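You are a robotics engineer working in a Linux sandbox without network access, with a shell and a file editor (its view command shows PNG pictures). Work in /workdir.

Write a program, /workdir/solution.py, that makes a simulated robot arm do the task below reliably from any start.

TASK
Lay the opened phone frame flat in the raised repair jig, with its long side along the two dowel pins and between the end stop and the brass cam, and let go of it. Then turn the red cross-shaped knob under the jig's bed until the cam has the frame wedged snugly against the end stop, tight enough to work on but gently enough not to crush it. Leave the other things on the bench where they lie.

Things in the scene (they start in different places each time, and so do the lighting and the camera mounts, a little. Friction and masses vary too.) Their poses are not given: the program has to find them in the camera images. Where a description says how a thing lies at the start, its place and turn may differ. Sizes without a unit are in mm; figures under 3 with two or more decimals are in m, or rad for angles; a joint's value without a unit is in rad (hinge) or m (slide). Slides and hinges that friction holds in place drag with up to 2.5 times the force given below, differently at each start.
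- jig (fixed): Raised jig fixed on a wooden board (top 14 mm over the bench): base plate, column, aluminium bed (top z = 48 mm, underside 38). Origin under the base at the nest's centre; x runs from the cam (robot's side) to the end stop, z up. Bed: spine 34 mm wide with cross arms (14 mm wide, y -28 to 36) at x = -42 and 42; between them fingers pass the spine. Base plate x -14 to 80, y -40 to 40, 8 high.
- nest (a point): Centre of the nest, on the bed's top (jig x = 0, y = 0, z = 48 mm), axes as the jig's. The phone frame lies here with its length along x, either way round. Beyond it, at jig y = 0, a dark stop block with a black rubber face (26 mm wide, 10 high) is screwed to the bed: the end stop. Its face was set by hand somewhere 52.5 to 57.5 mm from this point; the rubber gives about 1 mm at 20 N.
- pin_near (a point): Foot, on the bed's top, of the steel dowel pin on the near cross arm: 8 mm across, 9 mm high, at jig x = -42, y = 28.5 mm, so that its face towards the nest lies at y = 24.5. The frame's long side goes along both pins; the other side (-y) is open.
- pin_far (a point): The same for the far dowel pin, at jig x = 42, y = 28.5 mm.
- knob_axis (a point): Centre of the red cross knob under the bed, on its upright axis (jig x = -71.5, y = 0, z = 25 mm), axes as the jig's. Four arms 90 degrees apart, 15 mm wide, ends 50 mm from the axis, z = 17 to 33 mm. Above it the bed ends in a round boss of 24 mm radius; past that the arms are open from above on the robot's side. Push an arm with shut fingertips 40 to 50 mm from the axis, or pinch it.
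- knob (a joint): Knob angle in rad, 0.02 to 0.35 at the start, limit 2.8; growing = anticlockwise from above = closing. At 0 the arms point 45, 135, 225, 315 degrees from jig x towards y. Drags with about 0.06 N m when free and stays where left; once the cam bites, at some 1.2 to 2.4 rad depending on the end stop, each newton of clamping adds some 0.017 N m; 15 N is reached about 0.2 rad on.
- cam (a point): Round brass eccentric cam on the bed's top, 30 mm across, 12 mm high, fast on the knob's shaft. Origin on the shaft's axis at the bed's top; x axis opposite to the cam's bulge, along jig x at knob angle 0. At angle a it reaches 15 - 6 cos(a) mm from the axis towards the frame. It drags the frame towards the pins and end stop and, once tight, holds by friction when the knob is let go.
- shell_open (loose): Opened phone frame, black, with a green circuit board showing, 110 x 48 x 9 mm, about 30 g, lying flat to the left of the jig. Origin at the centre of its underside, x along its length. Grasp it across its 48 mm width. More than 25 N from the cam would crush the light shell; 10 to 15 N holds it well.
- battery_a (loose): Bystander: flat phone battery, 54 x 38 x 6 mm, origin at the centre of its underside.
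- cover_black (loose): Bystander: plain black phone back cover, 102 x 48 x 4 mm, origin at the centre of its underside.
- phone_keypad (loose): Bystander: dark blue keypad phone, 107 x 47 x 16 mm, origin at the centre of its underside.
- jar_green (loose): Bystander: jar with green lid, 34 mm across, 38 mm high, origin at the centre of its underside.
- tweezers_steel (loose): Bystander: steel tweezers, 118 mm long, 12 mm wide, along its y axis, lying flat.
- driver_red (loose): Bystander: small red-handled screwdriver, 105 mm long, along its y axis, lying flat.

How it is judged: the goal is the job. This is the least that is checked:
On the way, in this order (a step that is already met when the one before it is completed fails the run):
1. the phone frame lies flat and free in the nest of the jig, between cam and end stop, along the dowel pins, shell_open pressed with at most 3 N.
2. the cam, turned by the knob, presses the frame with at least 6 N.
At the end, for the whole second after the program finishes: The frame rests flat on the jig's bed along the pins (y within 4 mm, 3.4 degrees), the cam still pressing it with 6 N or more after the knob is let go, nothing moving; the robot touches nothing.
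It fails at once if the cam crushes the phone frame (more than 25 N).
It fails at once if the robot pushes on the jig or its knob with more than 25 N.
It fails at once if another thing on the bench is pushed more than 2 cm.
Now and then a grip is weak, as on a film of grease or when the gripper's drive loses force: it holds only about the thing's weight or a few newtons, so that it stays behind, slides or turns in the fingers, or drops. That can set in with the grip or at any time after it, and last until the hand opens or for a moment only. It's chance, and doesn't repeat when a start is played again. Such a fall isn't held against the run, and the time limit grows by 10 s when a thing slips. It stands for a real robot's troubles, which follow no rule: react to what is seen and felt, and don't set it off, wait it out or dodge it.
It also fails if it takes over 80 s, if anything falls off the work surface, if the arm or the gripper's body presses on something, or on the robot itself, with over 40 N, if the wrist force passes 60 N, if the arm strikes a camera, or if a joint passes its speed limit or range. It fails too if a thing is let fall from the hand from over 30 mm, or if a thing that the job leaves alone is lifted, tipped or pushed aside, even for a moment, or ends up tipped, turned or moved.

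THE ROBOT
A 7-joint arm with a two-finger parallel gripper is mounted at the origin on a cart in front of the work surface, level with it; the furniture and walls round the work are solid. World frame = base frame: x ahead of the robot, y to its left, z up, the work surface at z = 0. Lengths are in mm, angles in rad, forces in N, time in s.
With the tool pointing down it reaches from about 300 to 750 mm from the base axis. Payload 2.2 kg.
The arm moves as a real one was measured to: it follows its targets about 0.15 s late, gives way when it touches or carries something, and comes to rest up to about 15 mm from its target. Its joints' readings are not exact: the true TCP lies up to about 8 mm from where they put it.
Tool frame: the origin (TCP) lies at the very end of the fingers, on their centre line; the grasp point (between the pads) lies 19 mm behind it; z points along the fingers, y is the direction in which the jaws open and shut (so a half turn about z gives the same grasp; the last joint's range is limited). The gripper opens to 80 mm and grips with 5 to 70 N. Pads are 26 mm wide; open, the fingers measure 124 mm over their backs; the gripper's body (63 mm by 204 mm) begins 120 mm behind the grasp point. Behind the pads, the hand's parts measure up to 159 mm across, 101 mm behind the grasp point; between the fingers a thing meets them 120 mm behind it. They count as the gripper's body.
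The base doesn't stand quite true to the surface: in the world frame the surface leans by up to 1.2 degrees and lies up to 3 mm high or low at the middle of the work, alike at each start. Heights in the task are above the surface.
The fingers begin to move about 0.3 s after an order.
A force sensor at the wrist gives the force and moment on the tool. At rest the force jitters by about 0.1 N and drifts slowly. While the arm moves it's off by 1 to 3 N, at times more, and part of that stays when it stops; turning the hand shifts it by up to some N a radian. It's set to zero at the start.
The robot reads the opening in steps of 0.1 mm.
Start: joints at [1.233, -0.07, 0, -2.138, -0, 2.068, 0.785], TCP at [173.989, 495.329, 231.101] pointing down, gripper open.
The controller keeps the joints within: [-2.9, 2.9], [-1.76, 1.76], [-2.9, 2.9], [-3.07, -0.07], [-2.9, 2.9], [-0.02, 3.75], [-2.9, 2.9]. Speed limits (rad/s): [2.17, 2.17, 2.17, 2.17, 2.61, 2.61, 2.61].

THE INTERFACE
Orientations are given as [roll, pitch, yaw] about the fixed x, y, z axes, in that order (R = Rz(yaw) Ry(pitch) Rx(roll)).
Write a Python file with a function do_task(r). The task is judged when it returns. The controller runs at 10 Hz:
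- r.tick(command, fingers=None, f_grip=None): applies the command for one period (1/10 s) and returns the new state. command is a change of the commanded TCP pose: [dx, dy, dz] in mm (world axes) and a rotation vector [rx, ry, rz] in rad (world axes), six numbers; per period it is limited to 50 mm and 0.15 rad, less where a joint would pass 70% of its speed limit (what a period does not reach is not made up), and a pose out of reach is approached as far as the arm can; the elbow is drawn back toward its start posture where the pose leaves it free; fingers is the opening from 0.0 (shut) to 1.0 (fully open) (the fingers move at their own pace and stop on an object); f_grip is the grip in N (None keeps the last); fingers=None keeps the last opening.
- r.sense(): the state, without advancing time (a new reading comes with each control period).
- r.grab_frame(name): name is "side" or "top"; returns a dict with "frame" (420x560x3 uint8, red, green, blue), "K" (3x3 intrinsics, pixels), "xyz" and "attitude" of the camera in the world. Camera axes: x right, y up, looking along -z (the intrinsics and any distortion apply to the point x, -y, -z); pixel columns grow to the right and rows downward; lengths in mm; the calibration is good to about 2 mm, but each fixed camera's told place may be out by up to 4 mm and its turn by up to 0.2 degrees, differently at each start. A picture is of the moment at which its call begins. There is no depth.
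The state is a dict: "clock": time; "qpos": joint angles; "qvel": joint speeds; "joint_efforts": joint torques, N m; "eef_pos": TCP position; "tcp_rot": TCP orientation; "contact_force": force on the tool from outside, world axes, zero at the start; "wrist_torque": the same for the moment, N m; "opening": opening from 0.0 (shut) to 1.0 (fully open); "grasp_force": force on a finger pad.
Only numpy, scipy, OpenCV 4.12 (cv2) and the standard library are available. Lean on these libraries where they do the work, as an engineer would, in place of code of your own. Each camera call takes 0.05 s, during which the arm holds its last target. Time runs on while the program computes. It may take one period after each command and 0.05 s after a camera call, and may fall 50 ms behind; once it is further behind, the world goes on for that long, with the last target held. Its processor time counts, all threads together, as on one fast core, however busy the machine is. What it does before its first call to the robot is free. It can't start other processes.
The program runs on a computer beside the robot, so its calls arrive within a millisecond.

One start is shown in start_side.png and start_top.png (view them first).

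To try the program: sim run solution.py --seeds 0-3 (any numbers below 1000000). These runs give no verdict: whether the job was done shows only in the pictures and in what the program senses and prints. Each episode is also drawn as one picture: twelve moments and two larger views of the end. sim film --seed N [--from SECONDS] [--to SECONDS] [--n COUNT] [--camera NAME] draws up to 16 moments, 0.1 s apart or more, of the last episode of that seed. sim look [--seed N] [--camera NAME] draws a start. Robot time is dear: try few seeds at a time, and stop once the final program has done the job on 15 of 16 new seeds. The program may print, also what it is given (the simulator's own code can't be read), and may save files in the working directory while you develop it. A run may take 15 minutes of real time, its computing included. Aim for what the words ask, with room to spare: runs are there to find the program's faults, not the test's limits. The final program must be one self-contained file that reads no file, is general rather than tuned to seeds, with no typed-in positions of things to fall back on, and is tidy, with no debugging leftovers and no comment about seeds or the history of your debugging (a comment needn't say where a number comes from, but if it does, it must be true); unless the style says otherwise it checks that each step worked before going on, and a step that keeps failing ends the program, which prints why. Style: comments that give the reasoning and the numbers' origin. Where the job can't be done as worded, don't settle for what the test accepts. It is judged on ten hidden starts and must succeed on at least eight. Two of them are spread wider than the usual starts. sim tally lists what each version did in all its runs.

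View /workdir/start_side.png

View /workdir/start_top.png

```bash
cd /workdir; ls -la; sim --help; nproc; python3 -c "import cv2,scipy,numpy;print(cv2.__version__,scipy.__version__,numpy.__version__)"; python3 -c "import matplotlib"
```

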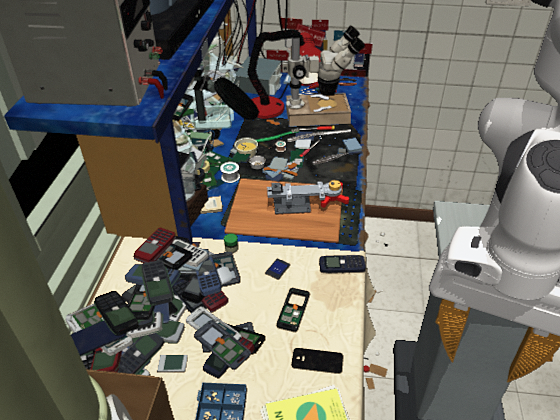

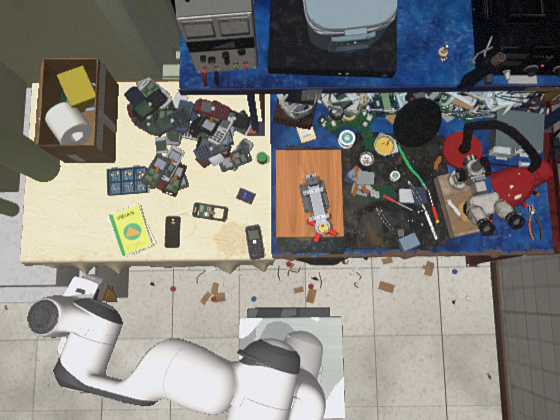

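```text
total 840
drwxr-xr-x  3 agent agent   4096 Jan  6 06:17 .
drwxr-xr-x 23 root  root    4096 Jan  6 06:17 ..
drwxr-xr-x  2 agent agent   4096 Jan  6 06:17 pics
-rw-r--r--  1 agent agent 421424 Jan  1  1970 start_side.png
-rw-r--r--  1 agent agent 425623 Jan  1  1970 start_top.png
usage: sim [-h] {run,look,film,tally} ...

positional arguments:
  {run,look,film,tally}

options:
  -h, --help            show this help message and exit
4
4.12.0 1.16.1 2.3.5
Traceback (most recent call last):
  File "<string>", line 1, in <module>
    import matplotlib
ModuleNotFoundError: No module named 'matplotlib'
```

```bash
cd /workdir; sim run --help; sim look --help; sim film --help; ls pics
mkdir -p d
cat > grab.py <<'E'
import numpy as np, pickle, time, os
def do_task(r):
    s=r.sense(); print(s)
    out={}
    for n in ('side','top'):
        f=r.grab_frame(n); out[n]=f
        print(n,{k:v for k,v in f.items() if k!='frame'})
    pickle.dump(out,open('d/start_%d.pkl'%int(time.time()*1000),'wb'))
E
sim run grab.py --seeds 0-1; ls d pics
```

```text
usage: sim run [-h] [--seeds SEEDS] [--film] program

positional arguments:
  program

options:
  -h, --help     show this help message and exit
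  --seeds SEEDS
  --film
usage: sim look [-h] [--seed SEED] [--camera CAMERA]

options:
  -h, --help       show this help message and exit
  --seed SEED
  --camera CAMERA
usage: sim film [-h] [--seed SEED] [--from START] [--to STOP] [--n N]
                [--camera CAMERA]

options:
  -h, --help       show this help message and exit
  --seed SEED
  --from START
  --to STOP
  --n N
  --camera CAMERA
seed 0: ran (1.4 s)
  peaks (forces smoothed over 0.04 s; joint_speed as a share of its limit): {'wrist_N': 0.04, 'joint_speed': 0.0}
  printed:
    {'clock': 0.0, 'qpos': array([ 1.23299777e+00, -7.12887901e-02,  4.09082052e-06, -2.14108838e+00,
            7.75016173e-08,  2.06791288e+00,  7.85003809e-01]), 'qvel': array([-1.75885858e-03, -5.86155898e-04, -1.14762909e-03, -2.18856351e-05,
            1.02750053e-03,  3.49468020e-03,  2.44328531e-04]), 'joint_efforts': array([ 1.11153218e-01, -2.82321482e+01,  4.95032411e-02,  2.30580914e+01,
            5.61701726e-01,  2.50089127e+00,  7.06042319e-03]), 'eef_pos': array([173.60702782, 494.2445718 , 230.28476507]), 'tcp_rot': array([3.14159242e+00, 1.88671013e-03, 1.23299801e+00]), 'contact_force': array([0., 0., 0.]), 'wrist_torque': array([-0.00195024, -0.00126149, -0.00293348]), 'grasp_force': 0.0, 'opening': 0.99927950310559}
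    side {'K': array([[539.9619624 ,   0.        , 293.17696135],
           [  0.        , 539.9619624 , 211.26043398],
           [  0.        ,   0.        ,   1.        ]]), 'xyz': array([389.56336586, 987.97928607, 956.25327418]), 'attitude': array([ 0.84173365,  0.02151204, -3.03990042])}
    top {'K': array([[541.49750308,   0.        , 280.52713056],
           [  0.        , 541.49750308, 202.74463517],
           [  0.        ,   0.        ,   1.        ]]), 'xyz': array([ 188.06710255,   11.95837864, 1711.70020198]), 'attitude': array([ 0.20411247,  0.0122847 , -1.56675478])}
seed 1: ran (1.4 s)
  peaks (forces smoothed over 0.04 s; joint_speed as a share of its limit): {'wrist_N': 0.04, 'joint_speed': 0.0}
  printed:
    {'clock': 0.0, 'qpos': array([ 1.23300031e+00, -7.12864711e-02,  5.61857353e-07, -2.14109090e+00,
            7.92327870e-07,  2.06791957e+00,  7.84998807e-01]), 'qvel': array([-0.00147825,  0.0001265 ,  0.00251349,  0.0016382 ,  0.00126838,
            0.00203809,  0.0007941 ]), 'joint_efforts': array([ 1.12599588e-01, -2.82213859e+01,  5.46771016e-02,  2.30709028e+01,
            5.71288702e-01,  2.50502477e+00,  6.89191353e-03]), 'eef_pos': array([173.60759611, 494.245205  , 230.2829664 ]), 'tcp_rot': array([-3.14159200e+00,  1.88485476e-03,  1.23300168e+00]), 'contact_force': array([0., 0., 0.]), 'wrist_torque': array([ 0.00289478, -0.00662313,  0.00195952]), 'grasp_force': 0.0, 'opening': 0.99927950310559}
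    side {'K': array([[539.9619624 ,   0.        , 293.17696135],
           [  0.        , 539.9619624 , 211.26043398],
           [  0.        ,   0.        ,   1.        ]]), 'xyz': array([406.88201099, 992.84245628, 979.44574398]), 'attitude': array([ 0.82721213,  0.0167832 , -3.05682781])}
    top {'K': array([[541.49750308,   0.        , 280.52713056],
           [  0.        , 541.49750308, 202.74463517],
           [  0.        ,   0.        ,   1.        ]]), 'xyz': array([1.90343626e+02, 5.56083514e-01, 1.70865833e+03]), 'attitude': array([ 0.18439862,  0.01228346, -1.58985958])}
2 run
d:
start_1799216270684.pkl
start_1799216270751.pkl

pics:
```

```bash
cd /workdir; sim run grab.py --seeds 2-11 >/dev/null; i=0; for f in $(ls d/start_17*.pkl); do mv $f d/s$i.pkl; i=$((i+1)); done; ls d pics
cat > util.py <<'E'
import numpy as np, cv2, pickle
from scipy.spatial.transform import Rotation as Rot
def proj(f,P):
    R=Rot.from_euler('xyz',f['attitude']).as_matrix()
    q=(np.asarray(P,float)-f['xyz'])@R
    K=f['K']
    return np.stack([K[0,0]*q[...,0]/-q[...,2]+K[0,2],K[1,1]*q[...,1]/q[...,2]+K[1,2]],-1)
def ortho(f,z,x0,x1,y0,y1,s):
    xs=np.arange(x1,x0,-s); ys=np.arange(y1,y0,-s)
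    X,Y=np.meshgrid(xs,ys,indexing='ij')
    uv=proj(f,np.stack([X,Y,np.full_like(X,z)],-1)).astype(np.float32)
    return cv2.remap(f['frame'],uv[...,0],uv[...,1],cv2.INTER_CUBIC)
def save(n,im): cv2.imwrite(n,im[...,::-1])
E
python3 -c "
from util import *
for cam in ('top','side'):
  ims=[]
  for i in range(12):
    d=pickle.load(open(f'd/s{i}.pkl','rb'))
    ims.append(ortho(d[cam],10,330,750,-250,450,1.2))
  save(f'o_{cam}.png',np.vstack([np.hstack(ims[i:i+3]) for i in range(0,12,3)]))
d=pickle.load(open('d/s0.pkl','rb'))
save('z.png',np.vstack([cv2.resize(d['top']['frame'][150:270,170:370],None,fx=7,fy=7,interpolation=cv2.INTER_NEAREST),cv2.resize(d['side']['frame'][160:240,210:385],None,fx=8,fy=8,interpolation=cv2.INTER_NEAREST)]))
"
```

View /workdir/o_top.png

View /workdir/o_side.png

View /workdir/z.png

```text
d:
s0.pkl
s1.pkl
s10.pkl
s11.pkl
s2.pkl
s3.pkl
s4.pkl
s5.pkl
s6.pkl
s7.pkl
s8.pkl
s9.pkl

pics:
```

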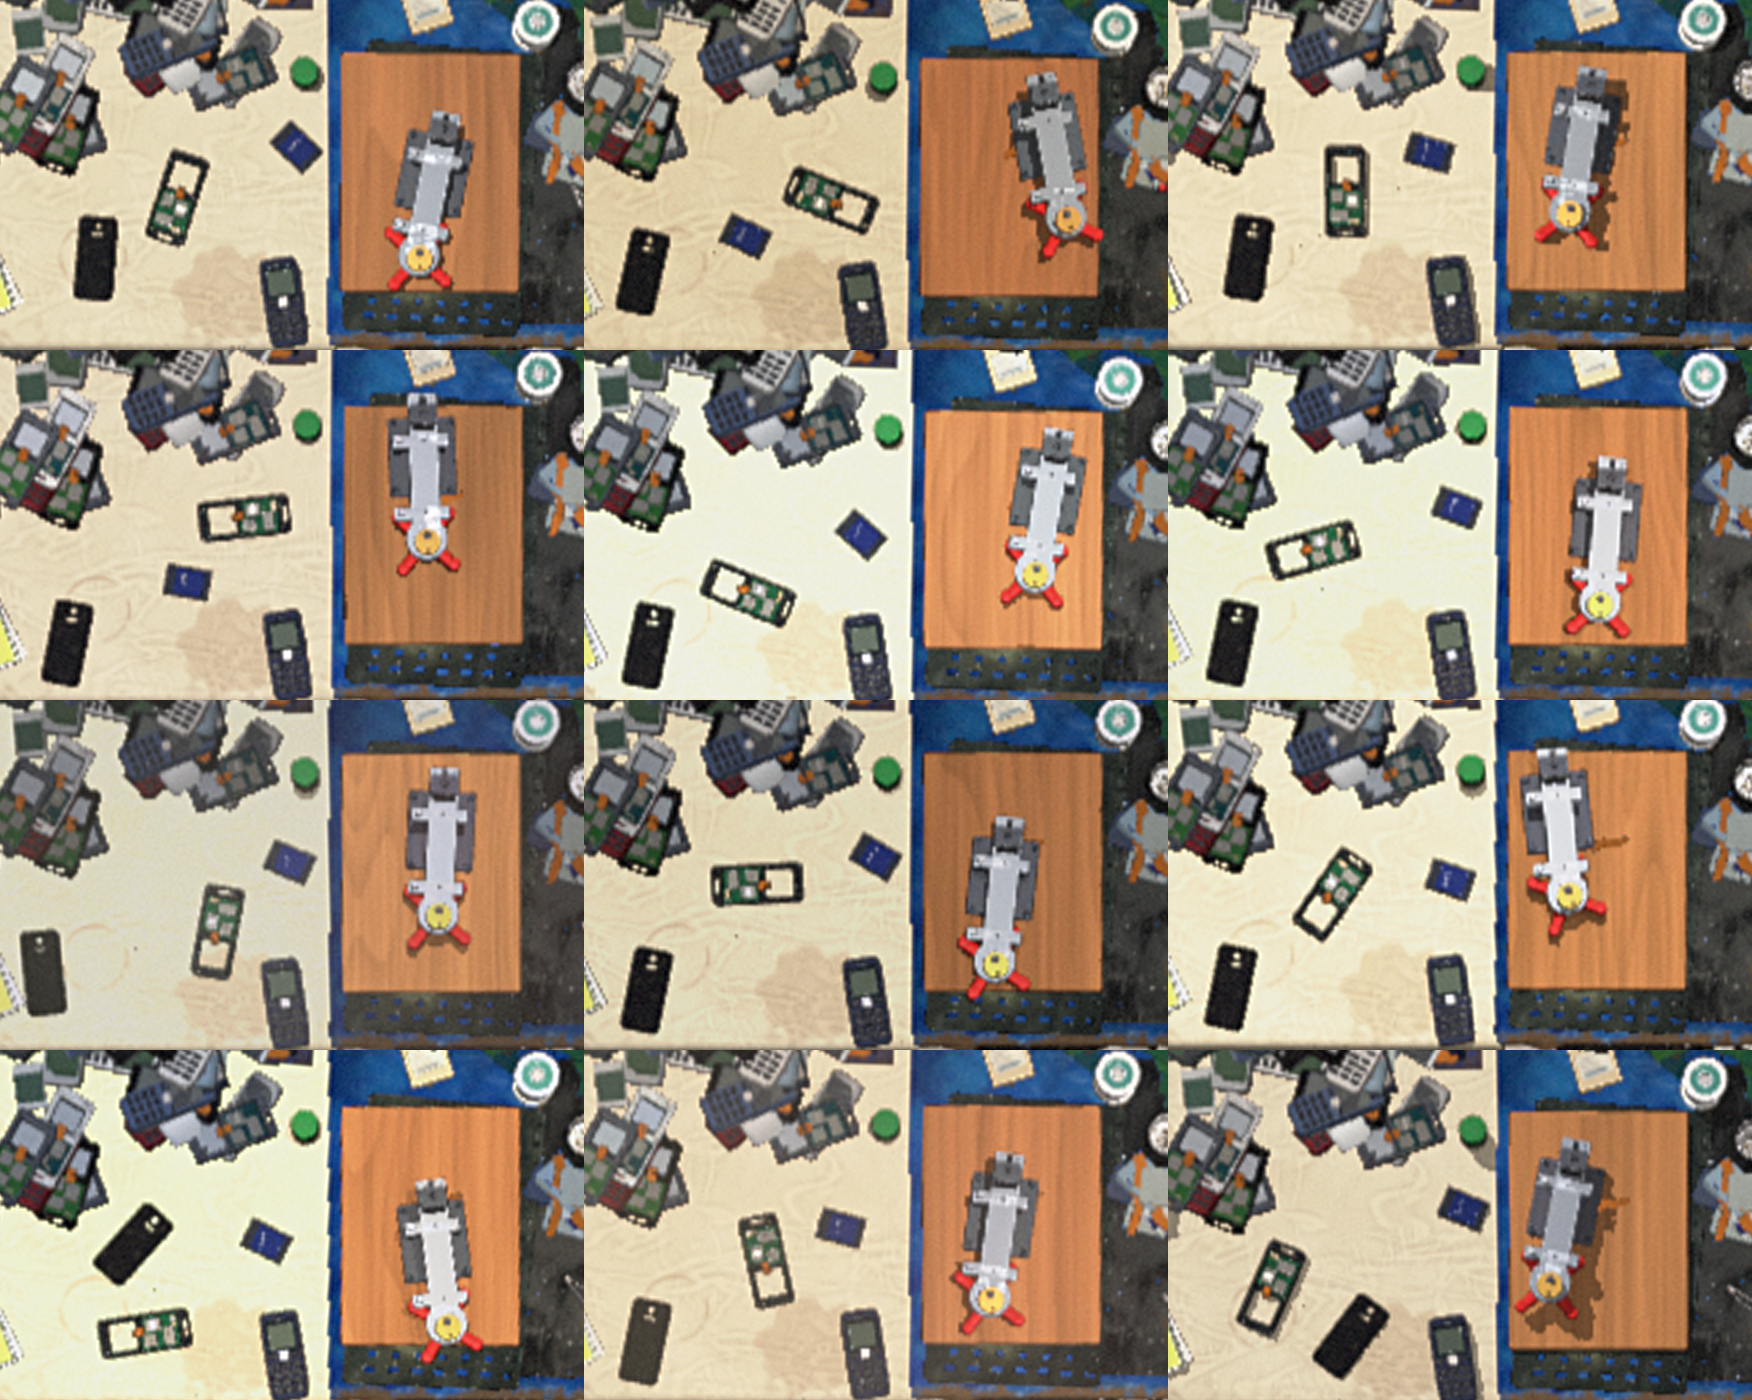

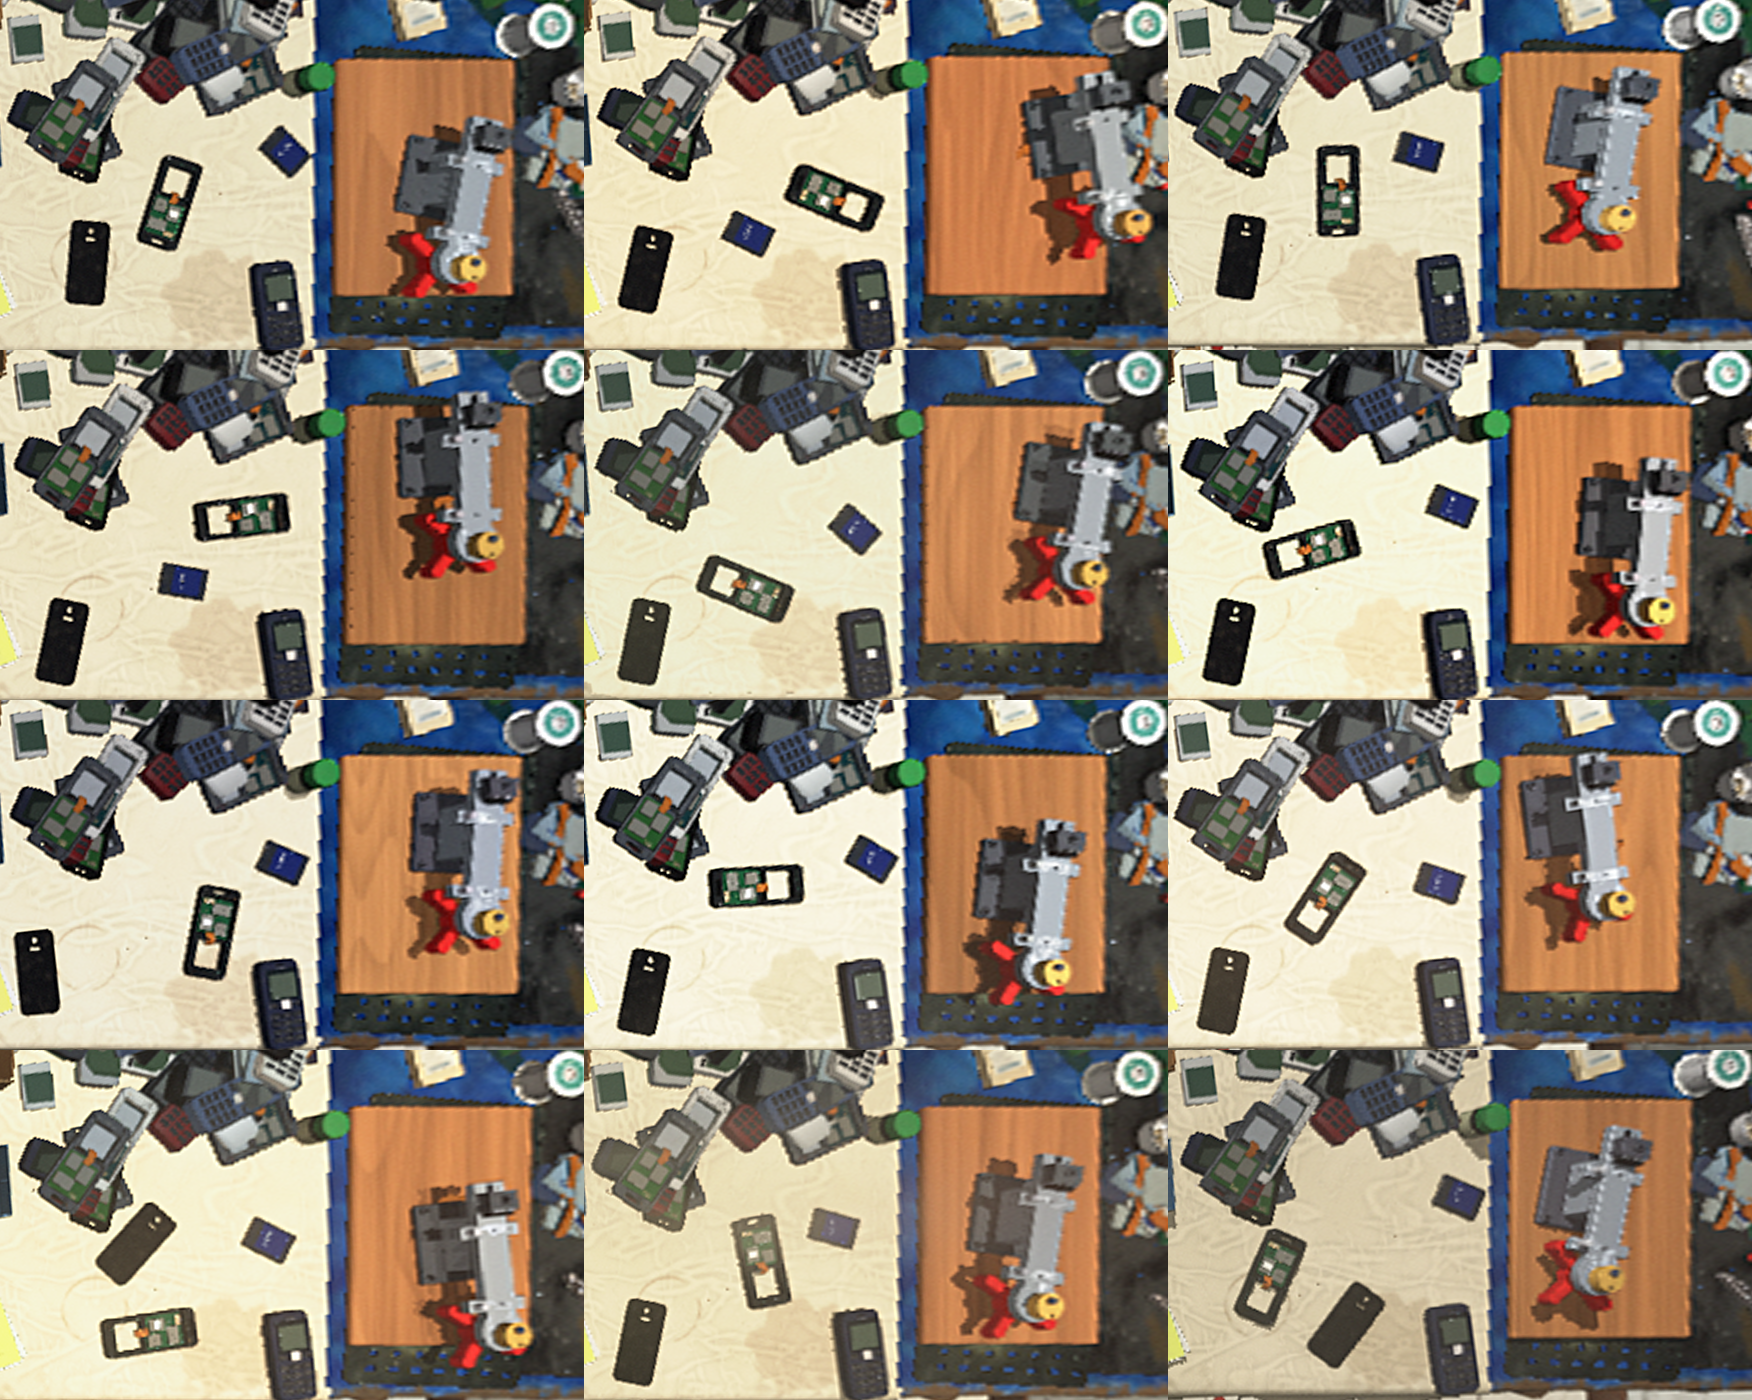

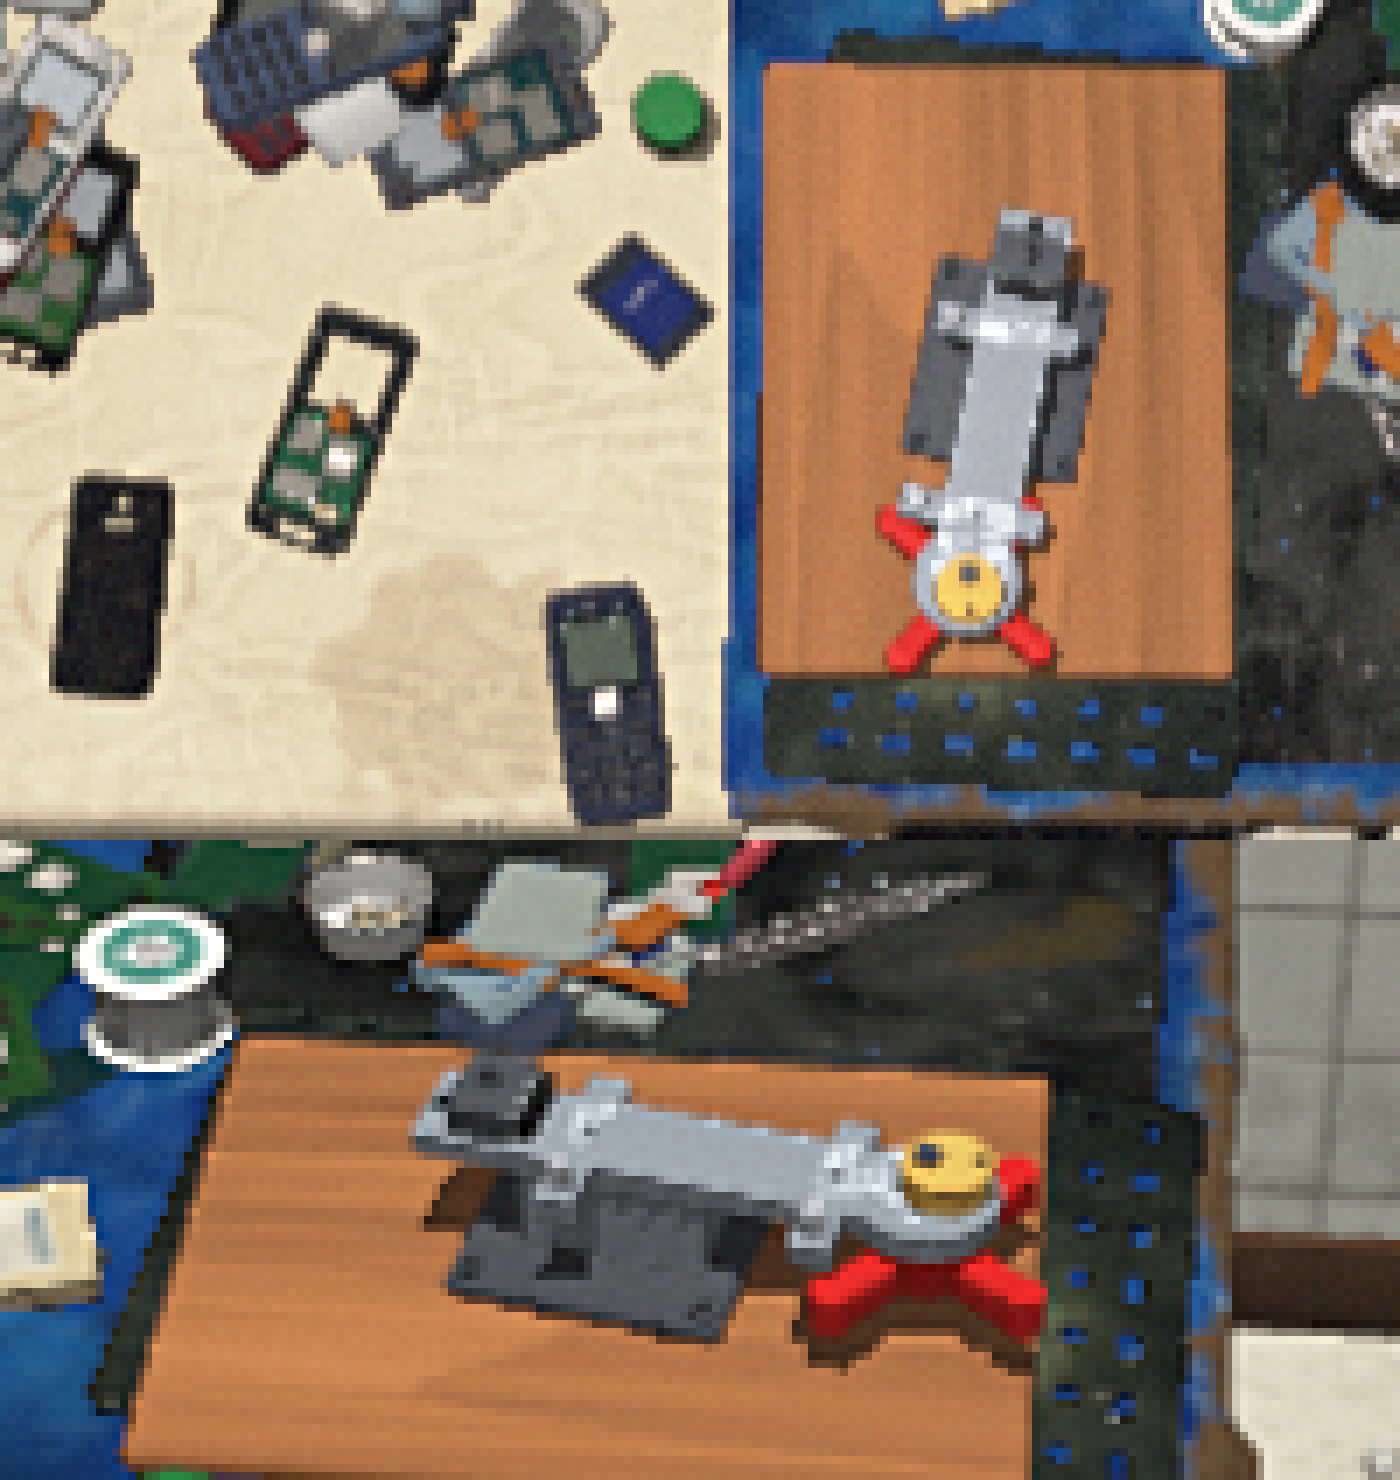

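```bash
cd /workdir; cat > avg.py <<'E'
from util import *
def patch(f,c,yaw,z,L=(-70,70),W=(-40,40),s=0.25):
    X,Y=np.meshgrid(np.arange(*L,s),np.arange(W[1],W[0],-s))
    C,S=np.cos(yaw),np.sin(yaw)
    uv=proj(f,np.stack([c[0]+C*X-S*Y,c[1]+S*X+C*Y,np.full_like(X,z)],-1)).astype(np.float32)
    return cv2.remap(f['frame'],uv[...,0],uv[...,1],cv2.INTER_CUBIC).astype(np.float32)
def align(ps):
    ref=ps[0]
    for it in range(3):
        out=[]
        for p in ps:
            g=lambda a:cv2.GaussianBlur(a[...,2].copy(),(0,0),8 if it==0 else 3)
            M=np.eye(2,3,dtype=np.float32)
            try: _,M=cv2.findTransformECC(g(ref),g(p),M,cv2.MOTION_EUCLIDEAN)
            except Exception as e: continue
            out.append(cv2.warpAffine(p,M,p.shape[1::-1],flags=cv2.INTER_LINEAR|cv2.WARP_INVERSE_MAP,borderMode=cv2.BORDER_REPLICATE))
        ref=np.mean(out,0); ps=out
    return ref
F=[];J=[]
for i in range(12):
    f=pickle.load(open(f'd/s{i}.pkl','rb'))['top']
    o=ortho(f,7,330,750,-250,450,1).astype(int)
    m=(o[...,0]<140).astype(np.uint8); m=cv2.morphologyEx(m,cv2.MORPH_CLOSE,np.ones((5,5)))
    for c in cv2.findContours(m,cv2.RETR_EXTERNAL,cv2.CHAIN_APPROX_NONE)[0]:
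        (u,v),(a,b),t=cv2.minAreaRect(c)
        mm=cv2.drawContours(np.zeros_like(m),[c],0,1,-1)>0
        g=mm&(o[...,1]-o[...,0]>20)&(o[...,1]>o[...,2])
        if abs(max(a,b)-110)<6 and abs(min(a,b)-48)<6 and g.sum()>200:
            t=np.radians(t+(90 if b>a else 0)); d=np.array([np.cos(t),np.sin(t)])
            if (np.argwhere(g).mean(0)[::-1]-[u,v])@d>0:d=-d
            F.append(patch(f,(750-v,450-u),np.arctan2(-d[0],-d[1]),7)); print(i,750-v,450-u,a,b)
    o=ortho(f,62,330,750,-250,50,1).astype(int)
    m=((o[...,2]>140)&(o[...,2]>o[...,0]-15)&(o[...,0]>130)|((o[...,1]>150)&(o[...,1]-o[...,2]>70))).astype(np.uint8)
    n,l,st,ce=cv2.connectedComponentsWithStats(m); k=1+np.argmax(st[1:,4]*(abs(ce[1:,0]-140)<90))
    P=np.argwhere(l==k); P=np.c_[750-P[:,0],50-P[:,1]]; c=P.mean(0); d=np.linalg.svd(P-c,full_matrices=False)[2][0]; d*=np.sign(d[0])
    J.append(patch(f,c+d*(95.5+((P-c)@d).min()),np.arctan2(d[1],d[0]),62,(-140,120),(-60,60)))
a=align(F);b=align(J)
def grid(a,x0,y1):
    a=np.clip(a,0,255).astype(np.uint8)
    for x in range(x0,200,10):
        for y in range(y1,-100,-10): cv2.circle(a,((x-x0)*4,(y1-y)*4),3 if x%50==0 and y==0 else 1,(255,0,255),-1)
    return a
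a=grid(a,-70,40);b=grid(b,-140,60)
save('z.png',cv2.resize(np.vstack([np.pad(a,((0,0),(0,480),(0,0))),b]),None,fx=1.5,fy=1.5))
E
python3 avg.py
```

View /workdir/z.png

```text
0 512.8403625488281 238.2510986328125 50.59276580810547 111.47171783447266
1 510.22412109375 154.81033325195312 111.97427368164062 49.95204162597656
2 521.5 236.5 111.0 53.0
3 549.3029937744141 157.15695190429688 49.79513931274414 111.3078842163086
4 458.4320068359375 254.028564453125 111.76265716552734 48.05370330810547
5 510.4978332519531 277.1408996582031 49.435604095458984 110.99864196777344
6 472.0622863769531 189.53738403320312 49.62810134887695 112.41838073730469
7 529.9870147705078 243.32882690429688 49.70392608642578 111.04816436767578
8 517.5915222167969 253.40582275390625 50.06053924560547 110.83362579345703
9 410.841064453125 276.7832489013672 47.97404861450195 111.38188934326172
10 497.9552459716797 232.5792236328125 111.7580795288086 48.49272537231445
```

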